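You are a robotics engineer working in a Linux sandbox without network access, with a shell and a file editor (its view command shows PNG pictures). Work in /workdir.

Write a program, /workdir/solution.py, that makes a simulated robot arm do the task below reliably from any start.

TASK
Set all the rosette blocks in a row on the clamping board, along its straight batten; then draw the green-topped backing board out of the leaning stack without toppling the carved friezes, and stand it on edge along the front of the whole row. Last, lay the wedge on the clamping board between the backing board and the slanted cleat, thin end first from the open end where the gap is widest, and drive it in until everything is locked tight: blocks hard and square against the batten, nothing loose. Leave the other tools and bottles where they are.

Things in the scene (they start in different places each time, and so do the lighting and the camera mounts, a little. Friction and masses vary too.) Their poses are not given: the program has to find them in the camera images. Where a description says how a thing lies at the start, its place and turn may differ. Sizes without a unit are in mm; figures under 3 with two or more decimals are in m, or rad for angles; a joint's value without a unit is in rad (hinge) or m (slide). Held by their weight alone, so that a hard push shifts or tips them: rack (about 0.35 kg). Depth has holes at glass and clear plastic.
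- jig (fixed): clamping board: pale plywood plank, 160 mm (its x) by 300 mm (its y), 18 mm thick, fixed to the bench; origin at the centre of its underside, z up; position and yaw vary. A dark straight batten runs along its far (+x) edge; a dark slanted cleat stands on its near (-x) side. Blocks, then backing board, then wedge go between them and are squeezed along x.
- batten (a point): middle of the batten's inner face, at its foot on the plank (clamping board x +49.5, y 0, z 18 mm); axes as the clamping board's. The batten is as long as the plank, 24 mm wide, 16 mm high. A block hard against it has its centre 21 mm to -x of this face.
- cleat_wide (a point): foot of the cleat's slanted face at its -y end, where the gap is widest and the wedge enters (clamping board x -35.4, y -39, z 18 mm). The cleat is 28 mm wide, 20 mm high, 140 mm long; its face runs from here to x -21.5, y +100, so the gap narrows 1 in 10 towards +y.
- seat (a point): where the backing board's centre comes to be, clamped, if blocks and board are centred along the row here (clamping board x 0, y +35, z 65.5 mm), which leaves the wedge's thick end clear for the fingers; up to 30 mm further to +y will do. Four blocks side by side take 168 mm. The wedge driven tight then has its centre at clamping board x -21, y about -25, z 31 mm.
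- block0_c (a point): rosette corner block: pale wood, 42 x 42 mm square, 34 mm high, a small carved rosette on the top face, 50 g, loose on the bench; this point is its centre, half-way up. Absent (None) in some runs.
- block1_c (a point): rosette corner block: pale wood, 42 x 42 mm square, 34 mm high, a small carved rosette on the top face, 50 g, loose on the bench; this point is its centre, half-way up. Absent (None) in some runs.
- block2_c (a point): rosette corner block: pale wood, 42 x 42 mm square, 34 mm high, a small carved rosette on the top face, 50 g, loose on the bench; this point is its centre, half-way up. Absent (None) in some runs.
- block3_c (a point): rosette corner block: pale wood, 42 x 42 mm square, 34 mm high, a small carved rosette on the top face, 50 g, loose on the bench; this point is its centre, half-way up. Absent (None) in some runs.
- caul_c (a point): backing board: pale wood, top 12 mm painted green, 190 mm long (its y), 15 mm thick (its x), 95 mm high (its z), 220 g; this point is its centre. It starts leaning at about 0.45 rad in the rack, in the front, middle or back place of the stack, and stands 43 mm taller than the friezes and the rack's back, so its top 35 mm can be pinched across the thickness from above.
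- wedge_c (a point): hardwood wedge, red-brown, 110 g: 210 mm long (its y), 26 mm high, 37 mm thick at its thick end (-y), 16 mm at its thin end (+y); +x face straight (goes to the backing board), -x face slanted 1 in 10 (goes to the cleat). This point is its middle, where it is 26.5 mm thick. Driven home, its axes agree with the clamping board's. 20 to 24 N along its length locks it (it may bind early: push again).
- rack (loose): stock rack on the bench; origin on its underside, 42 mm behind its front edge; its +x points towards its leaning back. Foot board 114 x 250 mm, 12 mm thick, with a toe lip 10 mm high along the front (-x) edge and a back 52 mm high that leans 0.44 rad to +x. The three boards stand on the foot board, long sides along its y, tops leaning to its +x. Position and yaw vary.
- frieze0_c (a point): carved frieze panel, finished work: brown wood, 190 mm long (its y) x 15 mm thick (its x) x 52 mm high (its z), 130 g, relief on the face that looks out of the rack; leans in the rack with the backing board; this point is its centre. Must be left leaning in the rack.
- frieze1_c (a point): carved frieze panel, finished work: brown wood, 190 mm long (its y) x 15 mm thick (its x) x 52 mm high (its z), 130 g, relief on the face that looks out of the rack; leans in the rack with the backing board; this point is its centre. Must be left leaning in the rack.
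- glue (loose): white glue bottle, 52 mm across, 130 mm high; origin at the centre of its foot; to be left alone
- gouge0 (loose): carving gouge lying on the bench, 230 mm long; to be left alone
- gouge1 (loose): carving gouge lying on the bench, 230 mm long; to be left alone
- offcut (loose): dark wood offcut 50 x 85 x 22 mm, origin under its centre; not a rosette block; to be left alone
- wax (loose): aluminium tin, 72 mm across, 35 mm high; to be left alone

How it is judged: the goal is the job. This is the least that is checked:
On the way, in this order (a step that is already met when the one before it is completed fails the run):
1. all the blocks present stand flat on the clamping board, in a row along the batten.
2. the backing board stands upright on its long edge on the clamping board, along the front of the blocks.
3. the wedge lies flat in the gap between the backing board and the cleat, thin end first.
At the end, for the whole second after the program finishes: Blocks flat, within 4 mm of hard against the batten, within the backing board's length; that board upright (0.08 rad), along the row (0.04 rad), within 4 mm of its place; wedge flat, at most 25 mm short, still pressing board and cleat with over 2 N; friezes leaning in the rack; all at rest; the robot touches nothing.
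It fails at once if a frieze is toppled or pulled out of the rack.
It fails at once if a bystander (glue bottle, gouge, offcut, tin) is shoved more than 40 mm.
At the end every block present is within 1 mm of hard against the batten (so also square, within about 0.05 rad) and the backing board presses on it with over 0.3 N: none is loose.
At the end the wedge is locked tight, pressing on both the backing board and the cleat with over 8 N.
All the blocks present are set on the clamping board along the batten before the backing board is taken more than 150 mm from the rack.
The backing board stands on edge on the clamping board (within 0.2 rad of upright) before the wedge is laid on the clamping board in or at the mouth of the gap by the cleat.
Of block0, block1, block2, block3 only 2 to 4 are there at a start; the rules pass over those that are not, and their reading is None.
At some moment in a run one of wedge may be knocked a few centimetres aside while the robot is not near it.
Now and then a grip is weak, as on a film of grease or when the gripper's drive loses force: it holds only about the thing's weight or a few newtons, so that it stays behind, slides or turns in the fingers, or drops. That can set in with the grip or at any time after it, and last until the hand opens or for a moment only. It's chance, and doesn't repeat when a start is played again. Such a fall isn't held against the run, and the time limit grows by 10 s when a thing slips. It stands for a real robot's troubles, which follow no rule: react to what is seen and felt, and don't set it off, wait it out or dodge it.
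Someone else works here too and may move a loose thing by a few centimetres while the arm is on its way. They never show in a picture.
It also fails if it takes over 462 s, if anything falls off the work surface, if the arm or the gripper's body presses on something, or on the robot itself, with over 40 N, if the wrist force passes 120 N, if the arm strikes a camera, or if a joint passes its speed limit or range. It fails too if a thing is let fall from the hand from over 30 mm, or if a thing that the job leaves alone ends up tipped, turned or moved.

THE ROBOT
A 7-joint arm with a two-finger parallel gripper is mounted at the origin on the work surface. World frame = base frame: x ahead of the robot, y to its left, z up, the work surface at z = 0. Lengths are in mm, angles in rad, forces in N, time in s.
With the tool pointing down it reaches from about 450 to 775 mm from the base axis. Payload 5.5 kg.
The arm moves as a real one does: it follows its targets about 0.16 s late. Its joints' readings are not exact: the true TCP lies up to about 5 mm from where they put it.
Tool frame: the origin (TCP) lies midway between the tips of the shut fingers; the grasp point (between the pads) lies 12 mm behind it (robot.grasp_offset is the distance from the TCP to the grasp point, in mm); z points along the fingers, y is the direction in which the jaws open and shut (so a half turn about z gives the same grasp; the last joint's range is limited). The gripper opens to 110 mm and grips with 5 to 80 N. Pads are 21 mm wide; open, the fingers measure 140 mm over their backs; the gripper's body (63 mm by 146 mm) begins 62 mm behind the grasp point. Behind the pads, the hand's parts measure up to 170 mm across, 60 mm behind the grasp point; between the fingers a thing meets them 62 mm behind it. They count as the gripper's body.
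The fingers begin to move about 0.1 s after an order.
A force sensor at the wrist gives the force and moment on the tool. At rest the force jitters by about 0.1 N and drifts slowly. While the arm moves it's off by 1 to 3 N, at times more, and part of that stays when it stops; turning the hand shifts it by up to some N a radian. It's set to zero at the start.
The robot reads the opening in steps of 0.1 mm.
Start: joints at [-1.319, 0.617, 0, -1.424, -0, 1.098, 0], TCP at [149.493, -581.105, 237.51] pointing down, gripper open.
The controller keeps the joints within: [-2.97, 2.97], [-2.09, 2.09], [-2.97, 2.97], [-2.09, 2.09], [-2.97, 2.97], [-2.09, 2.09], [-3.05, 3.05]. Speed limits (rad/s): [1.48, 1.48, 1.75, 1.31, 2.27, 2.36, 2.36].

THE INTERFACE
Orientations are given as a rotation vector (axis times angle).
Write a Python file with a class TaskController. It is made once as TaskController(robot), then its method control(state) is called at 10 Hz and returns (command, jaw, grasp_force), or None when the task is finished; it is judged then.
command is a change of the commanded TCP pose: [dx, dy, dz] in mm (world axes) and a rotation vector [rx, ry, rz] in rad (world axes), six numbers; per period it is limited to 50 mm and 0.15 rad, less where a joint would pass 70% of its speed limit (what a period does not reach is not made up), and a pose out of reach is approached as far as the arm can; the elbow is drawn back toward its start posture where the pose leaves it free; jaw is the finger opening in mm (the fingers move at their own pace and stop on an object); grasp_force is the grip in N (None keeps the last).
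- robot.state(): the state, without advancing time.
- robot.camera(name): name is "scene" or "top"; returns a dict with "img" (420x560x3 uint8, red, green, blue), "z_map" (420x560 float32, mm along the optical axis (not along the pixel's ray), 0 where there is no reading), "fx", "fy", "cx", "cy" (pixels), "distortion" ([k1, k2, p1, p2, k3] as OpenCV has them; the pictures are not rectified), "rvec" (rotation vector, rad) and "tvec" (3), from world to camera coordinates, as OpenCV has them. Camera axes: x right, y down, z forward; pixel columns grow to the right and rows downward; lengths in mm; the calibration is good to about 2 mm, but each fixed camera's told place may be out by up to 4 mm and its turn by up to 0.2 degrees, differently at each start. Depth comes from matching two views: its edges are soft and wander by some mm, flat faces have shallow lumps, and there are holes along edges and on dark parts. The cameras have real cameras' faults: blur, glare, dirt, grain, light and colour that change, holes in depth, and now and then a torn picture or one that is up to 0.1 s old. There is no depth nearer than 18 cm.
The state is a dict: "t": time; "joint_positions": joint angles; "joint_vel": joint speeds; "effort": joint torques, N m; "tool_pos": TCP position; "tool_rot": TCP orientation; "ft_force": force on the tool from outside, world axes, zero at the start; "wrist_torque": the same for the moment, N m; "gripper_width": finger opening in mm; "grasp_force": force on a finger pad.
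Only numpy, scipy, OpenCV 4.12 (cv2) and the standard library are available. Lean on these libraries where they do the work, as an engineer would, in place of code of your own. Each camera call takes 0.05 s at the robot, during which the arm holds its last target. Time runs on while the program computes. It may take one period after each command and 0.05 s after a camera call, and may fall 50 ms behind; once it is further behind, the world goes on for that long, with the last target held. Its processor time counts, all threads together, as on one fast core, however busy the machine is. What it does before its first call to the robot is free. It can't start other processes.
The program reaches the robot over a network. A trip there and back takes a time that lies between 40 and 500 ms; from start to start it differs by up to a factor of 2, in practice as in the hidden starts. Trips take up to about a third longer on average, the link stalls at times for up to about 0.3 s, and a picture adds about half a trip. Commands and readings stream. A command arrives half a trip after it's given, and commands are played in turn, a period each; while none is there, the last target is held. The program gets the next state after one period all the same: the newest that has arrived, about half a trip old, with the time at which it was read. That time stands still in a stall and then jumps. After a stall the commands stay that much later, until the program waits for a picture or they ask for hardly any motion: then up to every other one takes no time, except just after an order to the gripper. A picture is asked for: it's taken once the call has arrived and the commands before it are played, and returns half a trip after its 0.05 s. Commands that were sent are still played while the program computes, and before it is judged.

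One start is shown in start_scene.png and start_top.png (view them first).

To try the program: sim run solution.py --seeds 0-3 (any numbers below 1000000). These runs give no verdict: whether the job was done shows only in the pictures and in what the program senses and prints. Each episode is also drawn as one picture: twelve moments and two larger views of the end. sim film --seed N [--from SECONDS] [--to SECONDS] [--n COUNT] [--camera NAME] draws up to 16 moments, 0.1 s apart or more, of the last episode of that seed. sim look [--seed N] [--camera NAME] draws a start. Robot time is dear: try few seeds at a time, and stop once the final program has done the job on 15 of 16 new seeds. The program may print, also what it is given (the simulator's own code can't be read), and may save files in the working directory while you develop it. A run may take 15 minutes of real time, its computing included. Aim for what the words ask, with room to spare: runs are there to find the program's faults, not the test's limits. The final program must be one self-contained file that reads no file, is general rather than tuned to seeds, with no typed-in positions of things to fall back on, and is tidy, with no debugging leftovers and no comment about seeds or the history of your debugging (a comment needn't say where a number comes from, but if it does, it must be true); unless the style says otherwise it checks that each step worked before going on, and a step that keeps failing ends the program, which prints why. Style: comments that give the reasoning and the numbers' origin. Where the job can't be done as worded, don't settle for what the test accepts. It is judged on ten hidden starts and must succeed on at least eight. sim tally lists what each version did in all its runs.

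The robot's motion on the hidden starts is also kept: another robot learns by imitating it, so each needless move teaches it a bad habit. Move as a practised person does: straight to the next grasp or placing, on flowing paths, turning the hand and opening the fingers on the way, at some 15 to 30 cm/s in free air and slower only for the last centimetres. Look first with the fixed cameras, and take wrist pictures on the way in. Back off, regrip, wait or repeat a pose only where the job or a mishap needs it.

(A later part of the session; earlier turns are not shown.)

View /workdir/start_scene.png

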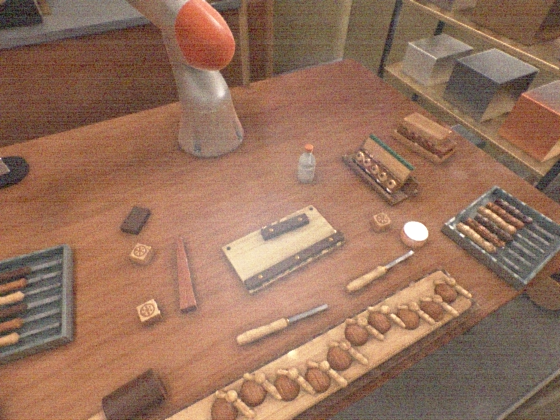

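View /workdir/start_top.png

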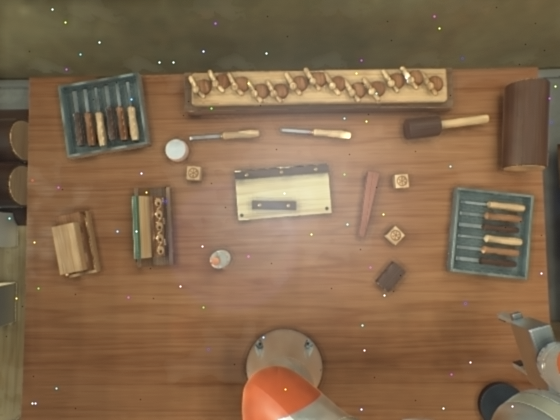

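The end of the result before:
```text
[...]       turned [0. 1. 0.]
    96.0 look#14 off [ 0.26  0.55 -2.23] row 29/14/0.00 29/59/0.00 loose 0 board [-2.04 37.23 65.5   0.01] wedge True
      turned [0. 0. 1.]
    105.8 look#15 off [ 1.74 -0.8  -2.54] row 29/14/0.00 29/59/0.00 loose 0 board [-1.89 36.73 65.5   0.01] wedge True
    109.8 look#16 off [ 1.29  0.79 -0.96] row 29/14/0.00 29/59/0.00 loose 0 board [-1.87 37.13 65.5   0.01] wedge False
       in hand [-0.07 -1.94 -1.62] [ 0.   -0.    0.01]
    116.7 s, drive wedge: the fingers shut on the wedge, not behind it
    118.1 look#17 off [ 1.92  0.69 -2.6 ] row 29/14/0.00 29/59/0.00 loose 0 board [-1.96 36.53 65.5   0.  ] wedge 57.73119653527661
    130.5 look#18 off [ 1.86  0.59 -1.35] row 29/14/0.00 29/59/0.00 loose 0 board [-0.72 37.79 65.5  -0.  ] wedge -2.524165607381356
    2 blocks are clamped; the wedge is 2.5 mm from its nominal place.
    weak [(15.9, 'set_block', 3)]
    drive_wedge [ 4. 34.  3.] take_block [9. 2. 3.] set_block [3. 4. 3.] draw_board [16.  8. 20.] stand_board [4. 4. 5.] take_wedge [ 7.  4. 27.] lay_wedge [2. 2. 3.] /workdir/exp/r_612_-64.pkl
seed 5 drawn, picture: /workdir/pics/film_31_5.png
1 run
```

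```bash
cd /workdir; wc -l solution.py; awk 'length>120' solution.py | wc -l; python3 -m pyflakes solution.py 2>&1 | head; sed -n '1,150p' solution.py; sed -n '/^class Arm/,/^class Bench/p' solution.py
```

```text
1390 solution.py
9
"""Clamp a row of rosette blocks on the clamping board with the backing board and the wedge.

The arm is stiff (some 45 N/mm downwards, 13 N/mm sideways) and a force is felt
almost a second after the command that caused it, so it cannot feel its way at any
useful speed. Things are therefore placed by sight. Known shapes are fitted to the
scene camera's pictures (the arm blocks the top camera's view), and the gripper's
housing is fitted in the same picture, which cancels the errors of the camera's mount
and of the joints. Things are set down with a light grip, so that a small error in
height lets them slide in the pads. Only the wedge is driven by feel, slowly.

Units are mm, rad, N and s. All poses are in the camera's idea of the world;
class Arm converts them to the robot's.
"""
from collections import Counter, namedtuple

import cv2
import numpy as np
from scipy.optimize import least_squares
from scipy.spatial.transform import Rotation

cv2.setNumThreads(1)
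UP = np.array([0.0, 0.0, 1.0])


# ---------------------------------------------------------------- geometry

def wrap(angle, period=2 * np.pi):
    return (angle + period / 2) % period - period / 2


def rot(yaw=0.0, about_y=0.0, about_x=0.0):
    """Turn about z, then about the new y, then about the new x."""
    return Rotation.from_euler("ZYX", [yaw, about_y, about_x]).as_matrix()


class Pose:
    """A rigid transform; pose(points) maps local points to the parent frame."""

    def __init__(self, p=(0, 0, 0), R=np.eye(3)):
        self.p, self.R = np.array(p, float), R

    def __call__(self, points):
        return np.asarray(points, float) @ self.R.T + self.p

    def __mul__(self, other):
        return Pose(self(other.p), self.R @ other.R)

    def inv(self):
        return Pose(-self.p @ self.R, self.R.T)

    def moved(self, shift):
        return Pose(self.p + shift, self.R)

    @property
    def yaw(self):
        return np.arctan2(-self.R[0, 1], self.R[1, 1])


class Prism:
    """A convex outline (anticlockwise, in xy) drawn out from z0 to z1."""

    def __init__(self, outline, z0, z1):
        xy = np.array(outline, float)
        n = len(xy)
        side = np.roll(xy, -1, 0) - xy
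        out = np.c_[side[:, 1], -side[:, 0]] / np.linalg.norm(side, axis=1)[:, None]
        self.outline, self.z0, self.z1 = xy, z0, z1
        self.normals = np.r_[np.c_[out, np.zeros(n)], [UP, -UP]]
        self.offsets = np.r_[(out * xy).sum(1), z1, -z0]
        self.corners = np.r_[np.c_[xy, np.full(n, z1)], np.c_[xy, np.full(n, z0)]]
        # Each edge: its two corners and the two faces that meet in it.
        self.edges = []
        for i in range(n):
            j = (i + 1) % n
            self.edges += [(i, j, i, n), (n + i, n + j, i, n + 1), (j, n + j, i, j)]

    def distance(self, points):
        """How far local points lie outside the nearest face (negative inside)."""
        return (points @ self.normals.T - self.offsets).max(-1)

    def cast(self, pose, eye, rays):
        """Depths at which rays enter and leave; a ray misses if it leaves first."""
        normals = self.normals @ pose.R.T
        room = self.offsets - normals @ (eye - pose.p)
        enter = np.zeros(rays.shape[:-1], np.float32)
        leave = np.full(rays.shape[:-1], 1e5, np.float32)
        for normal, gap in zip(normals.astype(np.float32), room):
            rate = rays @ normal + np.float32(1e-9)
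            depth = np.float32(gap) / rate
            enter = np.where(rate < 0, np.maximum(enter, depth), enter)
            leave = np.where(rate > 0, np.minimum(leave, depth), leave)
        return enter, leave


def box(x0, x1, y0, y1, z0, z1):
    return Prism([(x0, y0), (x1, y0), (x1, y1), (x0, y1)], z0, z1)


# Shapes from the task's description, each in the frame given there.
PLANK_TOP, BATTEN_X = 18.0, 49.5
JIG = [box(-80, 80, -150, 150, 0, PLANK_TOP),
       box(BATTEN_X, BATTEN_X + 24, -150, 150, PLANK_TOP, 34),
       Prism([(-63.3, -36.2), (-35.4, -39), (-21.5, 100), (-49.4, 102.8)], PLANK_TOP, 38)]
BLOCK = [box(-21, 21, -21, 21, -17, 17)]
BOARD = [box(-7.5, 7.5, -95, 95, -47.5, 47.5)]
WEDGE = [Prism([(-23.75, -105), (13.25, -105), (13.25, 105), (-2.75, 105)], -13, 13)]
# The gripper's housing and, roughly, the wrist: in the tool frame, as measured in depth pictures.
HOUSING = [box(-25, 25, -73, 73, -147, -74.5)]
WRIST = [Prism([(r * np.cos(a), r * np.sin(a)) for a in np.arange(8) * np.pi / 4], z0, z1)
         for r, z0, z1 in ((50, -185, -148), (72, -225, -185), (95, -370, -225))]


def fingers(opening):
    """Both fingers in the tool frame: 21 mm wide, (140 - 110) / 2 thick."""
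    half = opening / 2
    return [box(-10.5, 10.5, y, y + 15, -74.5, 0) for y in (half, -half - 15)]


def hand(opening):
    return fingers(opening) + HOUSING + WRIST


def placed(shape, pose):
    """A shape at a pose, as a list of solids."""
    return [(prism, pose) for prism in shape]


def outline_points(solids):
    """Points every 5 mm along the solids' edges."""
    points = [pose(np.linspace(prism.corners[a], prism.corners[b],
                               int(np.linalg.norm(prism.corners[a] - prism.corners[b]) / 5) + 2))
              for prism, pose in solids for a, b, _, _ in prism.edges]
    return np.vstack(points)


# ------------------------------------------------------------------ vision

FLAT = (0, 1, 5)  # the free axes of a thing on a level surface: x, y and yaw


class Camera:
    """A fixed camera whose told pose is levelled on the bench top, which is z = 0."""

    def __init__(self, shot):
        self.K = np.array([[shot["fx"], 0, shot["cx"]], [0, shot["fy"], shot["cy"]], [0, 0, 1]])
        self.distortion = np.asarray(shot["distortion"], float)
        depth = shot["z_map"]
        rows, cols = np.indices(depth.shape, dtype=np.float32)
        flat = cv2.undistortPoints(np.dstack([cols, rows]).reshape(-1, 1, 2), self.K, self.distortion)
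        rays = np.dstack([flat.reshape(*depth.shape, 2), np.ones(depth.shape)])
class Arm converts them to the robot's.
"""
from collections import Counter, namedtuple

import cv2
import numpy as np
from scipy.optimize import least_squares
from scipy.spatial.transform import Rotation

cv2.setNumThreads(1)
UP = np.array([0.0, 0.0, 1.0])


# ---------------------------------------------------------------- geometry

def wrap(angle, period=2 * np.pi):
    return (angle + period / 2) % period - period / 2


def rot(yaw=0.0, about_y=0.0, about_x=0.0):
    """Turn about z, then about the new y, then about the new x."""
    return Rotation.from_euler("ZYX", [yaw, about_y, about_x]).as_matrix()


class Pose:
    """A rigid transform; pose(points) maps local points to the parent frame."""

    def __init__(self, p=(0, 0, 0), R=np.eye(3)):
        self.p, self.R = np.array(p, float), R

    def __call__(self, points):
        return np.asarray(points, float) @ self.R.T + self.p

    def __mul__(self, other):
        return Pose(self(other.p), self.R @ other.R)

    def inv(self):
        return Pose(-self.p @ self.R, self.R.T)

    def moved(self, shift):
        return Pose(self.p + shift, self.R)

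    @property
    def yaw(self):
        return np.arctan2(-self.R[0, 1], self.R[1, 1])


class Prism:
    """A convex outline (anticlockwise, in xy) drawn out from z0 to z1."""

    def __init__(self, outline, z0, z1):
        xy = np.array(outline, float)
        n = len(xy)
        side = np.roll(xy, -1, 0) - xy
        out = np.c_[side[:, 1], -side[:, 0]] / np.linalg.norm(side, axis=1)[:, None]
        self.outline, self.z0, self.z1 = xy, z0, z1
        self.normals = np.r_[np.c_[out, np.zeros(n)], [UP, -UP]]
        self.offsets = np.r_[(out * xy).sum(1), z1, -z0]
        self.corners = np.r_[np.c_[xy, np.full(n, z1)], np.c_[xy, np.full(n, z0)]]
        # Each edge: its two corners and the two faces that meet in it.
        self.edges = []
        for i in range(n):
            j = (i + 1) % n
            self.edges += [(i, j, i, n), (n + i, n + j, i, n + 1), (j, n + j, i, j)]

    def distance(self, points):
        """How far local points lie outside the nearest face (negative inside)."""
        return (points @ self.normals.T - self.offsets).max(-1)

    def cast(self, pose, eye, rays):
        """Depths at which rays enter and leave; a ray misses if it leaves first."""
        normals = self.normals @ pose.R.T
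        room = self.offsets - normals @ (eye - pose.p)
        enter = np.zeros(rays.shape[:-1], np.float32)
        leave = np.full(rays.shape[:-1], 1e5, np.float32)
        for normal, gap in zip(normals.astype(np.float32), room):
            rate = rays @ normal + np.float32(1e-9)
            depth = np.float32(gap) / rate
            enter = np.where(rate < 0, np.maximum(enter, depth), enter)
            leave = np.where(rate > 0, np.minimum(leave, depth), leave)
        return enter, leave


def box(x0, x1, y0, y1, z0, z1):
    return Prism([(x0, y0), (x1, y0), (x1, y1), (x0, y1)], z0, z1)


# Shapes from the task's description, each in the frame given there.
PLANK_TOP, BATTEN_X = 18.0, 49.5
JIG = [box(-80, 80, -150, 150, 0, PLANK_TOP),
       box(BATTEN_X, BATTEN_X + 24, -150, 150, PLANK_TOP, 34),
       Prism([(-63.3, -36.2), (-35.4, -39), (-21.5, 100), (-49.4, 102.8)], PLANK_TOP, 38)]
BLOCK = [box(-21, 21, -21, 21, -17, 17)]
BOARD = [box(-7.5, 7.5, -95, 95, -47.5, 47.5)]
WEDGE = [Prism([(-23.75, -105), (13.25, -105), (13.25, 105), (-2.75, 105)], -13, 13)]
# The gripper's housing and, roughly, the wrist: in the tool frame, as measured in depth pictures.
HOUSING = [box(-25, 25, -73, 73, -147, -74.5)]
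WRIST = [Prism([(r * np.cos(a), r * np.sin(a)) for a in np.arange(8) * np.pi / 4], z0, z1)
         for r, z0, z1 in ((50, -185, -148), (72, -225, -185), (95, -370, -225))]


def fingers(opening):
    """Both fingers in the tool frame: 21 mm wide, (140 - 110) / 2 thick."""
    half = opening / 2
    return [box(-10.5, 10.5, y, y + 15, -74.5, 0) for y in (half, -half - 15)]


def hand(opening):
    return fingers(opening) + HOUSING + WRIST


def placed(shape, pose):
    """A shape at a pose, as a list of solids."""
    return [(prism, pose) for prism in shape]


def outline_points(solids):
    """Points every 5 mm along the solids' edges."""
    points = [pose(np.linspace(prism.corners[a], prism.corners[b],
                               int(np.linalg.norm(prism.corners[a] - prism.corners[b]) / 5) + 2))
              for prism, pose in solids for a, b, _, _ in prism.edges]
    return np.vstack(points)


# ------------------------------------------------------------------ vision

FLAT = (0, 1, 5)  # the free axes of a thing on a level surface: x, y and yaw


class Camera:
    """A fixed camera whose told pose is levelled on the bench top, which is z = 0."""

    def __init__(self, shot):
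        self.K = np.array([[shot["fx"], 0, shot["cx"]], [0, shot["fy"], shot["cy"]], [0, 0, 1]])
        self.distortion = np.asarray(shot["distortion"], float)
        depth = shot["z_map"]
        rows, cols = np.indices(depth.shape, dtype=np.float32)
        flat = cv2.undistortPoints(np.dstack([cols, rows]).reshape(-1, 1, 2), self.K, self.distortion)
        rays = np.dstack([flat.reshape(*depth.shape, 2), np.ones(depth.shape)])
        told = Pose(shot["tvec"], cv2.Rodrigues(np.asarray(shot["rvec"], float))[0]).inv()
        cloud = told((rays * depth[..., None])[::2, ::2][depth[::2, ::2] > 0])
        bench = cloud[(np.abs(cloud[:, 2]) < 15) & (np.linalg.norm(cloud[:, :2], axis=1) < 850)]
        middle = np.r_[bench[:, :2].mean(0), 0]
        terms = np.c_[bench[:, :2] - middle[:2], np.ones(len(bench))]
        keep = np.ones(len(bench), bool)
        for _ in range(4):
            plane = np.linalg.lstsq(terms[keep], bench[keep, 2], rcond=None)[0]
            miss = np.abs(bench[:, 2] - terms @ plane)
            keep = miss < 3.5 * np.median(miss)
        level = Pose(middle, rot(0, plane[0], -plane[1])) * Pose(-middle - plane[2] * UP)
        self.pose = level * told
        self.eye = self.pose.p
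        self.rays = (rays @ self.pose.R.T).astype(np.float32)
        self.bench_depth = -np.float32(self.eye[2]) / self.rays[..., 2]

    def project(self, points):
        local = self.pose.inv()(points).reshape(-1, 3)
        x, y = local[:, 0] / local[:, 2], local[:, 1] / local[:, 2]
        k1, k2, p1, p2, k3 = self.distortion
        r2 = x * x + y * y
        gain = 1 + r2 * (k1 + r2 * (k2 + r2 * k3))
        bent = np.c_[x * gain + 2 * p1 * x * y + p2 * (r2 + 2 * x * x),
                     y * gain + 2 * p2 * x * y + p1 * (r2 + 2 * y * y)]
        return (bent * np.diag(self.K)[:2] + self.K[:2, 2]).reshape(*np.shape(points)[:-1], 2)

    def hidden(self, points, solids):
        """Which of the points lie behind one of the solids."""
        rays = (points - self.eye).astype(np.float32)
        behind = np.zeros(len(points), bool)
        for prism, pose in solids:
            enter, leave = prism.cast(pose, self.eye, rays)
            behind |= (enter < leave) & (enter < 0.997)
        return behind


def sample(image, pixels):
    return cv2.remap(image, np.asarray(pixels, np.float32), None, cv2.INTER_LINEAR)


class View:
    """One picture, and the means of finding known shapes in it."""

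    DEPTH_BLUR = 1.2  # pixels

    def __init__(self, camera, shot):
        self.camera = camera
        self.colour = shot["img"].astype(np.float32)
        depth = shot["z_map"].astype(np.float32)
        self.valid = depth > 0
        self.depth = np.where(self.valid, depth, cv2.medianBlur(depth, 5))
        self.cloud = camera.eye.astype(np.float32) + camera.rays * self.depth[..., None]
        self.height = np.where(self.depth > 0, self.cloud[..., 2], np.float32(-50))
        self.step = cv2.morphologyEx(self.depth, cv2.MORPH_GRADIENT, np.ones((3, 3), np.uint8))

    def search(self, outline, top, yaws, cell, least):
        """Places (x, y, yaw), best first, where a flat top of this outline stands at height `top`.

        A plan view at that height, with `cell` mm to the pixel, is matched with a template
        that asks for the right height inside the outline and for less just outside it.
        """
        axes = [np.arange(100, 860, cell), np.arange(-760, 760, cell)]
        plan = np.dstack([*np.meshgrid(*axes), np.full((len(axes[1]), len(axes[0])), top)])
        height = sample(self.height, self.camera.project(plan))
        level = (np.abs(height - top) < 5.5).astype(np.float32)
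        raised = (height > top - 5.5).astype(np.float32)
        half = int((np.linalg.norm(outline, axis=1).max() + 16) / cell)
        cells = np.dstack([*np.meshgrid(*[np.arange(-half, half + 1) * cell] * 2),
                           np.zeros((2 * half + 1,) * 2)])
        prism = Prism(outline, -1e3, 1e3)
        scores = []
        for yaw in yaws:
            distance = prism.distance(cells @ rot(yaw))
            inner = (distance < -2).astype(np.float32)
            ring = ((distance > 3) & (distance < 12)).astype(np.float32)
< truncated lines 367-395 >

    def expected(self, solids, backdrop):
        """The depth picture that these solids would make in front of the backdrop."""
        depth = backdrop.copy()
        for solid in solids:
            mask = self.cover([solid], 2)
            depth[mask] = self._render([solid], self.camera.rays[mask], depth[mask])
        return cv2.GaussianBlur(depth, (0, 0), self.DEPTH_BLUR)

    def fit_depth(self, shape, pose, free, others=(), axes=None, skip=None, backdrop=None):
        """Moves the shape until its depth picture matches the real one.

        `free` picks from three shifts and three turns along `axes` (the shape's own
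        if None), `others` are known solids about it, `skip` masks pixels to leave out,
        and `backdrop` is the depth behind it all (the bare bench if None).
        Returns the pose and the share of the shape's pixels that agree with it.
        """
        pixels = self.camera.project(pose(np.vstack([prism.corners for prism in shape])))
        lo = np.clip(pixels.min(0) - 7, 0, None).astype(int)
        hi = np.clip(pixels.max(0) + 8, 0, self.depth.shape[::-1]).astype(int)
        if (hi - lo).min() < 8:
            return pose, 0.0
        window = np.s_[lo[1]:hi[1], lo[0]:hi[0]]
        rays, seen = np.ascontiguousarray(self.camera.rays[window]), self.depth[window]
        valid = self.valid[window] if skip is None else self.valid[window] & ~skip[window]
        ground = self._render(others, rays, (self.camera.bench_depth if backdrop is None else backdrop)[window])

        def picture(at):
            return cv2.GaussianBlur(self._render(placed(shape, at), rays, ground), (0, 0), self.DEPTH_BLUR)

        def body(at):
            return self._render(placed(shape, at), rays, ground) < ground - 6

        use = valid & (cv2.dilate(body(pose).astype(np.uint8), np.ones((9, 9), np.uint8)) > 0)
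        if use.sum() < 40:
            return pose, 0.0
        # Depth is good to about 2 mm on flat faces and much worse across steps.
        noise = 2.0 + 0.12 * self.step[window]
        move = self._mover(shape, pose, free, axes)

        def misfit(x):
            return ((picture(move(x)) - seen) / noise)[use].astype(float)

        def slopes(x):
            here = misfit(x)
            return np.array([misfit(x + 0.7 * e) - here for e in np.eye(len(x))]).T / 0.7

        pose = move(least_squares(misfit, np.zeros(len(free)), slopes, loss="cauchy", f_scale=1.5,
                                  x_scale=5.0, ftol=2e-3, max_nfev=12).x)
        inside = body(pose) & valid
        agree = np.abs(picture(pose) - seen) < 2.5 * noise
        return pose, float(agree[inside].mean()) if inside.sum() > 30 else 0.0

    @staticmethod
    def _mover(shape, pose, free, axes=None):
        """Maps fit parameters to poses; a unit of turn moves the farthest corner about 1 mm."""
        axes = pose.R if axes is None else axes
        corners = np.vstack([prism.corners for prism in shape]) @ pose.R.T @ axes
        arms = [np.linalg.norm(np.delete(corners, k, 1), axis=1).max() for k in range(3)]
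        basis = np.diag(np.r_[1, 1, 1, 1 / np.array(arms)])[list(free)]

        def move(x):
            shift, turn = (x @ basis).reshape(2, 3) @ axes.T
            return Pose(pose.p + shift, cv2.Rodrigues(turn)[0] @ pose.R)
        return move

    def fit_edges(self, shape, pose, free, others=()):
        """Refines a depth fit on the colour picture, whose edges do not wander."""
        camera, start = self.camera, pose
        move, x = self._mover(shape, start, free), np.zeros(len(free))
        across = np.arange(-3, 3.01, 0.25)
        for reach in (1.6, 0.9):
            pose, pieces = move(x), []
            for prism in shape:
                facing = prism.normals @ pose.inv()(camera.eye) > prism.offsets
                for a, b, f, g in prism.edges:
                    if facing[f] or facing[g]:
                        a, b = prism.corners[a], prism.corners[b]
                        length = np.linalg.norm(b - a)
                        count = max(1, round(length / 22))
                        along = np.linspace(3, length - 3, 7 * count) / length
                        pieces += list((a + along[:, None] * (b - a)).reshape(count, 7, 3))
            pieces = np.array(pieces)
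            points = pose(pieces)
            middle = points[:, 3]
            pixels = camera.project(points)
            tangent = pixels[:, -1] - pixels[:, 0]
            span = np.linalg.norm(tangent, axis=1)
            normal = tangent[:, ::-1] * [1, -1] / span[:, None]
            # Edges on the ground are left out: shadows start there.
            use = ((middle[:, 2] > 3) & (span > 2.5)
                   & ~camera.hidden(middle, [*others, *placed(shape, pose)])
                   & (sample(self.depth, pixels[:, 3:4])[:, 0] > camera.pose.inv()(middle)[:, 2] - 20))
            if use.sum() < 4:
                return start
            pieces, pixels, normal = pieces[use], pixels[use], normal[use]
            comb = pixels[:, :, None] + across[:, None] * normal[:, None, None]
            profile = sample(self.colour, comb.reshape(-1, len(across), 2)).reshape(len(pieces), 7, -1, 3).mean(1)
            contrast = np.linalg.norm(profile[:, 6:] - profile[:, :-6], axis=2)
            at = across[3:-3]
            peak = np.where(np.abs(at) <= reach + 0.25, contrast, 0).argmax(1)
            before, top, after = (contrast[np.arange(len(peak)), peak + k] for k in (-1, 0, 1))
            sound = (top >= before) & (top >= after)
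            offset = at[peak] + 0.125 * (before - after) / np.minimum(before - 2 * top + after, -1e-6)
            weight = sound * np.minimum(top / (np.median(top) + 1e-6), 1.2)
            target = (pixels[:, 3] * normal).sum(1) + sound * offset

            def misfit(x):
                miss = (camera.project(move(x)(pieces[:, 3])) * normal).sum(1) - target
                return np.r_[weight * miss / 0.35, x / 2.0]

            x = least_squares(misfit, x, loss="soft_l1", ftol=1e-3, max_nfev=8).x
        return move(x)

    def fit_flat(self, shape, pose, others=(), skip=None):
        """Fits a thing that rests on a level surface: by depth, then by its edges."""
        pose, agreement = self.fit_depth(shape, pose, FLAT, others, skip=skip)
        if agreement > 0.75:
            pose = self.fit_edges(shape, pose, FLAT, others)
        return pose, agreement


# ------------------------------------------------------------------ motion

PERIOD = 0.1
FAST, NEAR, SLOW = 280.0, 110.0, 30.0  # mm/s: in free air, close to things, into contact
SPEED_UP, BRAKE = 700.0, 500.0         # mm/s^2
TURN_LENGTH = 230.0                    # a radian of turn counts as this much path
# The arm's links, which agree with the joint angles and the TCP given for the start.
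SHOULDER, UPPER_ARM, FOREARM, WRIST_TO_TCP = 360.0, 420.0, 400.0, 284.0
JOINT_SPEEDS = np.array([1.48, 1.48, 1.31, 2.27, 2.36, 2.36])  # limits of joints 1, 2 and 4 to 7


class Mishap(Exception):
    """A step did not work; the job looks again and carries on from what it finds."""


def coordinates(pose):
    """A tool pose as x, y, z, yaw and two tilts from pointing down.

    Joint 7 is at its middle when the tool's x points at the base, so the yaw is taken
    within half a turn of that: a blend of two such yaws stays in the joint's range.
    """
    yaw, about_y, about_x = Rotation.from_matrix(pose.R).as_euler("ZYX")
    middle = np.arctan2(pose.p[1], pose.p[0]) + np.pi
    return np.r_[pose.p, middle + wrap(yaw - middle), about_y, wrap(about_x - np.pi)]


def tool_pose(w):
    return Pose(w[:3], rot(w[3], w[4], np.pi + w[5]))


def posture(w):
    """Joints 1, 2, 4, 5, 6 and 7 with the elbow up, and the shoulder-to-wrist distance, for rows of coordinates."""
    tool = Rotation.from_euler("ZYX", w[:, 3:] + [0, 0, np.pi])
    wrist = w[:, :3] - WRIST_TO_TCP * tool.apply(UP) - SHOULDER * UP
    span = np.linalg.norm(wrist, axis=1)
    q1 = np.arctan2(wrist[:, 1], wrist[:, 0])
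    q4 = np.arccos(np.clip((span ** 2 - UPPER_ARM ** 2 - FOREARM ** 2) / (2 * UPPER_ARM * FOREARM), -1, 1))
    q2 = np.arccos(wrist[:, 2] / span) - np.arcsin(FOREARM * np.sin(q4) / span)
    forearm = Rotation.from_euler("ZY", np.c_[q1, q2 + q4])
    return np.c_[q1, q2, q4, (forearm.inv() * tool).as_euler("ZYZ")], span


def reachable(*poses):
    """Keeps clear of the ends of joint 4 (wrist 412 to 820 mm from the shoulder), of joints 6
    and 7, and of a straight wrist."""
    joints, span = posture(np.array([coordinates(pose) for pose in poses]))
    q5, q6, q7 = np.abs(joints[:, 3:]).T
    return bool(np.all((span > 428) & (span < 795) & (q5 < 1.3) & (q6 > 0.35) & (q6 < 1.95) & (q7 < 2.7)))


def timed_path(corners, speeds, blends):
    """Coordinates, one row per period, along a polyline whose corners are rounded."""
    scale = np.r_[1, 1, 1, [TURN_LENGTH] * 3]
    corners = np.array(corners) * scale
    points, limits = [corners[0]], [speeds[0]]

    def add(curve, length, speed_in, speed_out):
        for u in np.linspace(0, 1, int(length) + 3)[1:]:
            if np.linalg.norm(curve(u) - points[-1]) > 1e-3:
                points.append(curve(u))
                limits.append(speed_in if u <= 0.5 else speed_out)

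    for i, speed in enumerate(speeds):
        corner, start = corners[i + 1], points[-1]
        after = corners[min(i + 2, len(speeds))]
        # A corner is rounded over at most half of each leg that meets in it.
        enter, leave = (corner + (end - corner) * min(0.5, blends[i] / (np.linalg.norm(end - corner) + 1e-9))
                        for end in (corners[i], after))
        add(lambda u: start + u * (enter - start), np.linalg.norm(enter - start), speed, speed)
        add(lambda u: (1 - u) ** 2 * enter + 2 * u * (1 - u) * corner + u * u * leave,
            np.linalg.norm(leave - enter), speed, speeds[min(i + 1, len(speeds) - 1)])
    if len(points) < 3:
        return corners[-1:] / scale
    points, speed = np.array(points), np.array(limits, float)
    steps = np.diff(points, axis=0)
    length = np.linalg.norm(steps, axis=1)
    bend = np.linalg.norm(np.diff(steps / length[:, None], axis=0), axis=1) / ((length[1:] + length[:-1]) / 2)
    speed[1:-1] = np.minimum(speed[1:-1], np.sqrt(1.3 * SPEED_UP / (bend + 1e-9)))
    # The controller drops motion past 70 % of a joint's speed limit, so plan for 55 %.
    rates = np.abs(wrap(np.diff(posture(points / scale)[0], axis=0))) / length[:, None]
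    speed[1:] = np.minimum(speed[1:], (0.55 * JOINT_SPEEDS / (rates + 1e-9)).min(1))
    speed[0] = speed[-1] = 0
    for i in range(len(length)):
        speed[i + 1] = min(speed[i + 1], np.sqrt(speed[i] ** 2 + 2 * SPEED_UP * length[i]))
    for i in reversed(range(len(length))):
        speed[i] = min(speed[i], np.sqrt(speed[i + 1] ** 2 + 2 * BRAKE * length[i]))
    times = np.r_[0, np.cumsum(2 * length / (speed[1:] + speed[:-1]))]
    ticks = np.linspace(0, times[-1], int(times[-1] / PERIOD) + 2)[1:]
    return np.array([np.interp(ticks, times, column) for column in points.T]).T / scale


class Arm:
    """Keeps the commanded pose. Its motions are generators that yield once per period."""

    BUMP = 45.0  # N: more than a lightly gripped thing passes on as it is set down

    def __init__(self, state):
        self.state = state
        self.target = self.sent = coordinates(self.measured())
        self.jaw, self.grip = state["gripper_width"], 15.0
        self.sightings = []  # (where the joints put the TCP, how far from there it was seen)

    def measured(self):
        return Pose(self.state["tool_pos"], Rotation.from_rotvec(self.state["tool_rot"]).as_matrix())

    def offset(self, p):
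        """Camera position minus robot position near p; it varies slowly over the bench."""
        if not self.sightings:
            return np.zeros(3)
        places, offsets = np.moveaxis(np.array(self.sightings), 1, 0)
        weights = 1 / (60.0 ** 2 + ((places - p) ** 2).sum(1)) ** 2
        return weights @ offsets / weights.sum()

    @property
    def pose(self):
        return tool_pose(self.target).moved(self.offset(self.target[:3]))

    @property
    def force(self):
        return np.array(self.state["ft_force"])

    def hold(self, periods):
        for _ in range(periods):
            yield

    def move(self, *legs, width=None, opening=None, grip=None):
        """Follows legs of (pose, speed, blend radius).

        The fingers go to `opening` once clear of the start, and ease to `grip` for the last second.
        Raises Mishap on a bump, or if the fingers close well past the load's `width`.
        """
        corners = [self.target] + [coordinates(leg[0].moved(-self.offset(leg[0].p))) for leg in legs]
        path = timed_path(corners, [leg[1] for leg in legs], [leg[2] for leg in legs])
        free = self.force
        for i, point in enumerate(path):
            if np.linalg.norm(self.force - free) > self.BUMP:
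                yield from self._retrace(np.vstack([corners[0], path[:i]]))
                raise Mishap("the hand ran into something")
            if width is not None and self.state["gripper_width"] < width - 8:
                for ahead in (0.7, 1.1, 1.25):  # brake along the path
                    self.target = np.array([np.interp(i - 1 + ahead, np.arange(len(path)), c) for c in path.T])
                    yield
                raise Mishap("the load slipped out of the fingers")
            if opening is not None and (np.linalg.norm(point[:3] - corners[0][:3]) > 90 or i >= len(path) - 2):
                self.jaw = opening
            if grip is not None and i >= len(path) - 10:
                self.grip = grip
            self.target = point
            yield

    def _retrace(self, path):
        """Backs out along the path to some 10 mm before where the arm was stopped."""
        apart = np.linalg.norm(path[:, :3] - self.state["tool_pos"], axis=1)
        clear = np.flatnonzero(apart[:apart.argmin() + 1] > 10)
        for point in timed_path([self.target, path[clear[-1] if len(clear) else 0]], [NEAR], [0]):
            self.target = point
            yield

    def work_fingers(self, opening, force=None):
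        """Lets the arm catch up with its target, then gives the fingers time for a short stroke."""
        yield from self.hold(2)
        self.jaw, self.grip = opening, force or self.grip
        yield from self.hold(3)


# ----------------------------------------------------------- what is where

LEAN = 0.46         # of the board in the rack
BOARD_TOP = 100.5   # the middle of its top face there: the 12 mm foot + 95 cos + 7.5 sin of the lean
BLOCK_X = BATTEN_X - 21
SEAT_Y = 36.0       # the middle of the row; the wedge and the cleat bear on y = -39 to 80
PITCH = 45.0        # four blocks with 3 mm between them take 177 of the board's 190 mm
WEDGE_X, WEDGE_HOME = -20.75, -25.0  # its middle when tight
AGREES = 0.86       # true fits agree in over 0.9 of their pixels, false ones in under 0.8


class Bench:
```

```bash
cd /workdir && cat dev/p1.py
```

```bash
cd /workdir && cat dev/p2.py
```

```bash
cd /workdir && cat dev/p3.py
```

```text
"""Clamp a row of rosette blocks on the clamping board with the backing board and the wedge.

The arm is stiff (some 45 N/mm downwards, 13 N/mm sideways) and a force is felt
almost a second after the command that caused it, so it cannot feel its way at any
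useful speed. Things are therefore placed by sight. Known shapes are fitted to the
scene camera's pictures (the arm blocks the top camera's view), and the gripper's
housing is fitted in the same picture, which cancels the errors of the camera's mount
and of the joints. Things are set down with a light grip, so that a small error in
height lets them slide in the pads. Only the wedge is driven by feel, slowly.

Units are mm, rad, N and s. All poses are in the camera's idea of the world;
class Arm converts them to the robot's.
"""
from collections import Counter, namedtuple

import cv2
import numpy as np
from scipy.optimize import least_squares
from scipy.spatial.transform import Rotation

cv2.setNumThreads(1)
UP = np.array([0.0, 0.0, 1.0])


# ---------------------------------------------------------------- geometry

def wrap(angle, period=2 * np.pi):
    return (angle + period / 2) % period - period / 2


def rot(yaw=0.0, about_y=0.0, about_x=0.0):
    """Turn about z, then about the new y, then about the new x."""
    return Rotation.from_euler("ZYX", [yaw, about_y, about_x]).as_matrix()


class Pose:
    """A rigid transform; pose(points) maps local points to the parent frame."""

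    def __init__(self, p=(0, 0, 0), R=np.eye(3)):
        self.p, self.R = np.array(p, float), R

    def __call__(self, points):
        return np.asarray(points, float) @ self.R.T + self.p

    def __mul__(self, other):
        return Pose(self(other.p), self.R @ other.R)

    def inv(self):
        return Pose(-self.p @ self.R, self.R.T)

    def moved(self, shift):
        return Pose(self.p + shift, self.R)

    @property
    def yaw(self):
        return np.arctan2(-self.R[0, 1], self.R[1, 1])


class Prism:
    """A convex outline (anticlockwise, in xy) drawn out from z0 to z1."""

    def __init__(self, outline, z0, z1):
        xy = np.array(outline, float)
        n = len(xy)
        side = np.roll(xy, -1, 0) - xy
        out = np.c_[side[:, 1], -side[:, 0]] / np.linalg.norm(side, axis=1)[:, None]
        self.outline, self.z0, self.z1 = xy, z0, z1
        self.normals = np.r_[np.c_[out, np.zeros(n)], [UP, -UP]]
        self.offsets = np.r_[(out * xy).sum(1), z1, -z0]
        self.corners = np.r_[np.c_[xy, np.full(n, z1)], np.c_[xy, np.full(n, z0)]]
        # Each edge: its two corners and the two faces that meet in it.
        self.edges = []
        for i in range(n):
            j = (i + 1) % n
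            self.edges += [(i, j, i, n), (n + i, n + j, i, n + 1), (j, n + j, i, j)]

    def distance(self, points):
        """How far local points lie outside the nearest face (negative inside)."""
        return (points @ self.normals.T - self.offsets).max(-1)

    def cast(self, pose, eye, rays):
        """Depths at which rays enter and leave; a ray misses if it leaves first."""
        normals = self.normals @ pose.R.T
        room = self.offsets - normals @ (eye - pose.p)
        enter = np.zeros(rays.shape[:-1], np.float32)
        leave = np.full(rays.shape[:-1], 1e5, np.float32)
        for normal, gap in zip(normals.astype(np.float32), room):
            rate = rays @ normal + np.float32(1e-9)
            depth = np.float32(gap) / rate
            enter = np.where(rate < 0, np.maximum(enter, depth), enter)
            leave = np.where(rate > 0, np.minimum(leave, depth), leave)
        return enter, leave


def box(x0, x1, y0, y1, z0, z1):
    return Prism([(x0, y0), (x1, y0), (x1, y1), (x0, y1)], z0, z1)


# Shapes from the task's description, each in the frame given there.
PLANK_TOP, BATTEN_X = 18.0, 49.5
JIG = [box(-80, 80, -150, 150, 0, PLANK_TOP),
       box(BATTEN_X, BATTEN_X + 24, -150, 150, PLANK_TOP, 34),
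       Prism([(-63.3, -36.2), (-35.4, -39), (-21.5, 100), (-49.4, 102.8)], PLANK_TOP, 38)]
BLOCK = [box(-21, 21, -21, 21, -17, 17)]
BOARD = [box(-7.5, 7.5, -95, 95, -47.5, 47.5)]
WEDGE = [Prism([(-23.75, -105), (13.25, -105), (13.25, 105), (-2.75, 105)], -13, 13)]
# The gripper's housing and, roughly, the wrist: in the tool frame, as measured in depth pictures.
HOUSING = [box(-25, 25, -73, 73, -147, -74.5)]
WRIST = [Prism([(r * np.cos(a), r * np.sin(a)) for a in np.arange(8) * np.pi / 4], z0, z1)
         for r, z0, z1 in ((50, -185, -148), (72, -225, -185), (95, -370, -225))]


def fingers(opening):
    """Both fingers in the tool frame: 21 mm wide, (140 - 110) / 2 thick."""
    half = opening / 2
    return [box(-10.5, 10.5, y, y + 15, -74.5, 0) for y in (half, -half - 15)]


def hand(opening):
    return fingers(opening) + HOUSING + WRIST


def placed(shape, pose):
    """A shape at a pose, as a list of solids."""
    return [(prism, pose) for prism in shape]


def outline_points(solids):
    """Points every 5 mm along the solids' edges."""
    points = [pose(np.linspace(prism.corners[a], prism.corners[b],
                               int(np.linalg.norm(prism.corners[a] - prism.corners[b]) / 5) + 2))
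              for prism, pose in solids for a, b, _, _ in prism.edges]
    return np.vstack(points)


# ------------------------------------------------------------------ vision

FLAT = (0, 1, 5)  # the free axes of a thing on a level surface: x, y and yaw


class Camera:
    """A fixed camera whose told pose is levelled on the bench top, which is z = 0."""

    def __init__(self, shot):
        self.K = np.array([[shot["fx"], 0, shot["cx"]], [0, shot["fy"], shot["cy"]], [0, 0, 1]])
        self.distortion = np.asarray(shot["distortion"], float)
        depth = shot["z_map"]
        rows, cols = np.indices(depth.shape, dtype=np.float32)
        flat = cv2.undistortPoints(np.dstack([cols, rows]).reshape(-1, 1, 2), self.K, self.distortion)
        rays = np.dstack([flat.reshape(*depth.shape, 2), np.ones(depth.shape)])
        told = Pose(shot["tvec"], cv2.Rodrigues(np.asarray(shot["rvec"], float))[0]).inv()
        cloud = told((rays * depth[..., None])[::2, ::2][depth[::2, ::2] > 0])
        bench = cloud[(np.abs(cloud[:, 2]) < 15) & (np.linalg.norm(cloud[:, :2], axis=1) < 850)]
        middle = np.r_[bench[:, :2].mean(0), 0]
        terms = np.c_[bench[:, :2] - middle[:2], np.ones(len(bench))]
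        keep = np.ones(len(bench), bool)
        for _ in range(4):
            plane = np.linalg.lstsq(terms[keep], bench[keep, 2], rcond=None)[0]
            miss = np.abs(bench[:, 2] - terms @ plane)
            keep = miss < 3.5 * np.median(miss)
        level = Pose(middle, rot(0, plane[0], -plane[1])) * Pose(-middle - plane[2] * UP)
        self.pose = level * told
        self.eye = self.pose.p
        self.rays = (rays @ self.pose.R.T).astype(np.float32)
        self.bench_depth = -np.float32(self.eye[2]) / self.rays[..., 2]

    def project(self, points):
        local = self.pose.inv()(points).reshape(-1, 3)
        x, y = local[:, 0] / local[:, 2], local[:, 1] / local[:, 2]
        k1, k2, p1, p2, k3 = self.distortion
        r2 = x * x + y * y
        gain = 1 + r2 * (k1 + r2 * (k2 + r2 * k3))
        bent = np.c_[x * gain + 2 * p1 * x * y + p2 * (r2 + 2 * x * x),
                     y * gain + 2 * p2 * x * y + p1 * (r2 + 2 * y * y)]
        return (bent * np.diag(self.K)[:2] + self.K[:2, 2]).reshape(*np.shape(points)[:-1], 2)

    def hidden(self, points, solids):
        """Which of the points lie behind one of the solids."""
        rays = (points - self.eye).astype(np.float32)
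        behind = np.zeros(len(points), bool)
        for prism, pose in solids:
            enter, leave = prism.cast(pose, self.eye, rays)
            behind |= (enter < leave) & (enter < 0.997)
        return behind


def sample(image, pixels):
    return cv2.remap(image, np.asarray(pixels, np.float32), None, cv2.INTER_LINEAR)


class View:
    """One picture, and the means of finding known shapes in it."""

    DEPTH_BLUR = 1.2  # pixels

    def __init__(self, camera, shot):
        self.camera = camera
        self.colour = shot["img"].astype(np.float32)
        depth = shot["z_map"].astype(np.float32)
        self.valid = depth > 0
        self.depth = np.where(self.valid, depth, cv2.medianBlur(depth, 5))
        self.cloud = camera.eye.astype(np.float32) + camera.rays * self.depth[..., None]
        self.height = np.where(self.depth > 0, self.cloud[..., 2], np.float32(-50))
        self.step = cv2.morphologyEx(self.depth, cv2.MORPH_GRADIENT, np.ones((3, 3), np.uint8))

    def search(self, outline, top, yaws, cell, least):
        """Places (x, y, yaw), best first, where a flat top of this outline stands at height `top`.

        A plan view at that height, with `cell` mm to the pixel, is matched with a template
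        that asks for the right height inside the outline and for less just outside it.
        """
        axes = [np.arange(100, 860, cell), np.arange(-760, 760, cell)]
        plan = np.dstack([*np.meshgrid(*axes), np.full((len(axes[1]), len(axes[0])), top)])
        height = sample(self.height, self.camera.project(plan))
        level = (np.abs(height - top) < 5.5).astype(np.float32)
        raised = (height > top - 5.5).astype(np.float32)
        half = int((np.linalg.norm(outline, axis=1).max() + 16) / cell)
        cells = np.dstack([*np.meshgrid(*[np.arange(-half, half + 1) * cell] * 2),
                           np.zeros((2 * half + 1,) * 2)])
        prism = Prism(outline, -1e3, 1e3)
        scores = []
        for yaw in yaws:
            distance = prism.distance(cells @ rot(yaw))
            inner = (distance < -2).astype(np.float32)
            ring = ((distance > 3) & (distance < 12)).astype(np.float32)
            scores.append(cv2.filter2D(level, -1, inner / inner.sum(), borderType=cv2.BORDER_CONSTANT)
                          - cv2.filter2D(raised, -1, ring / ring.sum(), borderType=cv2.BORDER_CONSTANT))
        scores = np.array(scores)
        best, found = scores.max(0), []
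        while len(found) < 12 and best.max() > least:
            row, col = np.unravel_index(best.argmax(), best.shape)
            found.append((axes[0][col], axes[1][row], yaws[scores[:, row, col].argmax()]))
            cv2.circle(best, (int(col), int(row)), int(max(32, half * cell / 2) / cell), 0, -1)
        return found

    def cover(self, solids, grow):
        """The pixels that the solids cover, grown by some pixels."""
        mask = np.zeros(self.depth.shape, np.uint8)
        for prism, pose in solids:
            pixels = np.clip(self.camera.project(pose(prism.corners)), -2000, 2000)
            cv2.fillConvexPoly(mask, cv2.convexHull(np.rint(pixels).astype(np.int32)), 1)
        return cv2.dilate(mask, np.ones((2 * grow + 1,) * 2, np.uint8)) > 0

    def tint(self, points):
        """Mean colour at the points."""
        return sample(self.colour, self.camera.project(np.asarray(points))[None])[0].mean(0)

    def _render(self, solids, rays, depth):
        for prism, pose in solids:
            enter, leave = prism.cast(pose, self.camera.eye, rays)
            # A ray that only grazes the solid counts in part, which keeps the fit smooth.
            cover = np.clip(0.5 + (leave - enter) / 7, 0, 1)
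            depth = depth + cover * np.minimum(enter - depth, 0)
        return depth

    def expected(self, solids, backdrop):
        """The depth picture that these solids would make in front of the backdrop."""
        depth = backdrop.copy()
        for solid in solids:
            mask = self.cover([solid], 2)
            depth[mask] = self._render([solid], self.camera.rays[mask], depth[mask])
        return cv2.GaussianBlur(depth, (0, 0), self.DEPTH_BLUR)

    def fit_depth(self, shape, pose, free, others=(), axes=None, skip=None, backdrop=None):
        """Moves the shape until its depth picture matches the real one.

        `free` picks from three shifts and three turns along `axes` (the shape's own
        if None), `others` are known solids about it, `skip` masks pixels to leave out,
        and `backdrop` is the depth behind it all (the bare bench if None).
        Returns the pose and the share of the shape's pixels that agree with it.
        """
        pixels = self.camera.project(pose(np.vstack([prism.corners for prism in shape])))
        lo = np.clip(pixels.min(0) - 7, 0, None).astype(int)
        hi = np.clip(pixels.max(0) + 8, 0, self.depth.shape[::-1]).astype(int)
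        if (hi - lo).min() < 8:
            return pose, 0.0
        window = np.s_[lo[1]:hi[1], lo[0]:hi[0]]
        rays, seen = np.ascontiguousarray(self.camera.rays[window]), self.depth[window]
        valid = self.valid[window] if skip is None else self.valid[window] & ~skip[window]
        ground = self._render(others, rays, (self.camera.bench_depth if backdrop is None else backdrop)[window])

        def picture(at):
            return cv2.GaussianBlur(self._render(placed(shape, at), rays, ground), (0, 0), self.DEPTH_BLUR)

        def body(at):
            return self._render(placed(shape, at), rays, ground) < ground - 6

        use = valid & (cv2.dilate(body(pose).astype(np.uint8), np.ones((9, 9), np.uint8)) > 0)
        if use.sum() < 40:
            return pose, 0.0
        # Depth is good to about 2 mm on flat faces and much worse across steps.
        noise = 2.0 + 0.12 * self.step[window]
        move = self._mover(shape, pose, free, axes)

        def misfit(x):
            return ((picture(move(x)) - seen) / noise)[use].astype(float)

        def slopes(x):
            here = misfit(x)
            return np.array([misfit(x + 0.7 * e) - here for e in np.eye(len(x))]).T / 0.7

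        pose = move(least_squares(misfit, np.zeros(len(free)), slopes, loss="cauchy", f_scale=1.5,
                                  x_scale=5.0, ftol=2e-3, max_nfev=12).x)
        inside = body(pose) & valid
        agree = np.abs(picture(pose) - seen) < 2.5 * noise
        return pose, float(agree[inside].mean()) if inside.sum() > 30 else 0.0

    @staticmethod
    def _mover(shape, pose, free, axes=None):
        """Maps fit parameters to poses; a unit of turn moves the farthest corner about 1 mm."""
        axes = pose.R if axes is None else axes
        corners = np.vstack([prism.corners for prism in shape]) @ pose.R.T @ axes
        arms = [np.linalg.norm(np.delete(corners, k, 1), axis=1).max() for k in range(3)]
        basis = np.diag(np.r_[1, 1, 1, 1 / np.array(arms)])[list(free)]

        def move(x):
            shift, turn = (x @ basis).reshape(2, 3) @ axes.T
            return Pose(pose.p + shift, cv2.Rodrigues(turn)[0] @ pose.R)
        return move

    def fit_edges(self, shape, pose, free, others=()):
        """Refines a depth fit on the colour picture, whose edges do not wander."""
        camera, start = self.camera, pose
        move, x = self._mover(shape, start, free), np.zeros(len(free))
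        across = np.arange(-3, 3.01, 0.25)
        for reach in (1.6, 0.9):
            pose, pieces = move(x), []
            for prism in shape:
                facing = prism.normals @ pose.inv()(camera.eye) > prism.offsets
                for a, b, f, g in prism.edges:
                    if facing[f] or facing[g]:
                        a, b = prism.corners[a], prism.corners[b]
                        length = np.linalg.norm(b - a)
                        count = max(1, round(length / 22))
                        along = np.linspace(3, length - 3, 7 * count) / length
                        pieces += list((a + along[:, None] * (b - a)).reshape(count, 7, 3))
            pieces = np.array(pieces)
            points = pose(pieces)
            middle = points[:, 3]
            pixels = camera.project(points)
            tangent = pixels[:, -1] - pixels[:, 0]
            span = np.linalg.norm(tangent, axis=1)
            normal = tangent[:, ::-1] * [1, -1] / span[:, None]
            # Edges on the ground are left out: shadows start there.
            use = ((middle[:, 2] > 3) & (span > 2.5)
                   & ~camera.hidden(middle, [*others, *placed(shape, pose)])
                   & (sample(self.depth, pixels[:, 3:4])[:, 0] > camera.pose.inv()(middle)[:, 2] - 20))
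            if use.sum() < 4:
                return start
            pieces, pixels, normal = pieces[use], pixels[use], normal[use]
            comb = pixels[:, :, None] + across[:, None] * normal[:, None, None]
            profile = sample(self.colour, comb.reshape(-1, len(across), 2)).reshape(len(pieces), 7, -1, 3).mean(1)
            contrast = np.linalg.norm(profile[:, 6:] - profile[:, :-6], axis=2)
            at = across[3:-3]
            peak = np.where(np.abs(at) <= reach + 0.25, contrast, 0).argmax(1)
            before, top, after = (contrast[np.arange(len(peak)), peak + k] for k in (-1, 0, 1))
            sound = (top >= before) & (top >= after)
            offset = at[peak] + 0.125 * (before - after) / np.minimum(before - 2 * top + after, -1e-6)
            weight = sound * np.minimum(top / (np.median(top) + 1e-6), 1.2)
            target = (pixels[:, 3] * normal).sum(1) + sound * offset

            def misfit(x):
                miss = (camera.project(move(x)(pieces[:, 3])) * normal).sum(1) - target
                return np.r_[weight * miss / 0.35, x / 2.0]

            x = least_squares(misfit, x, loss="soft_l1", ftol=1e-3, max_nfev=8).x
        return move(x)

    def fit_flat(self, shape, pose, others=(), skip=None):
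        """Fits a thing that rests on a level surface: by depth, then by its edges."""
        pose, agreement = self.fit_depth(shape, pose, FLAT, others, skip=skip)
        if agreement > 0.75:
            pose = self.fit_edges(shape, pose, FLAT, others)
        return pose, agreement
```

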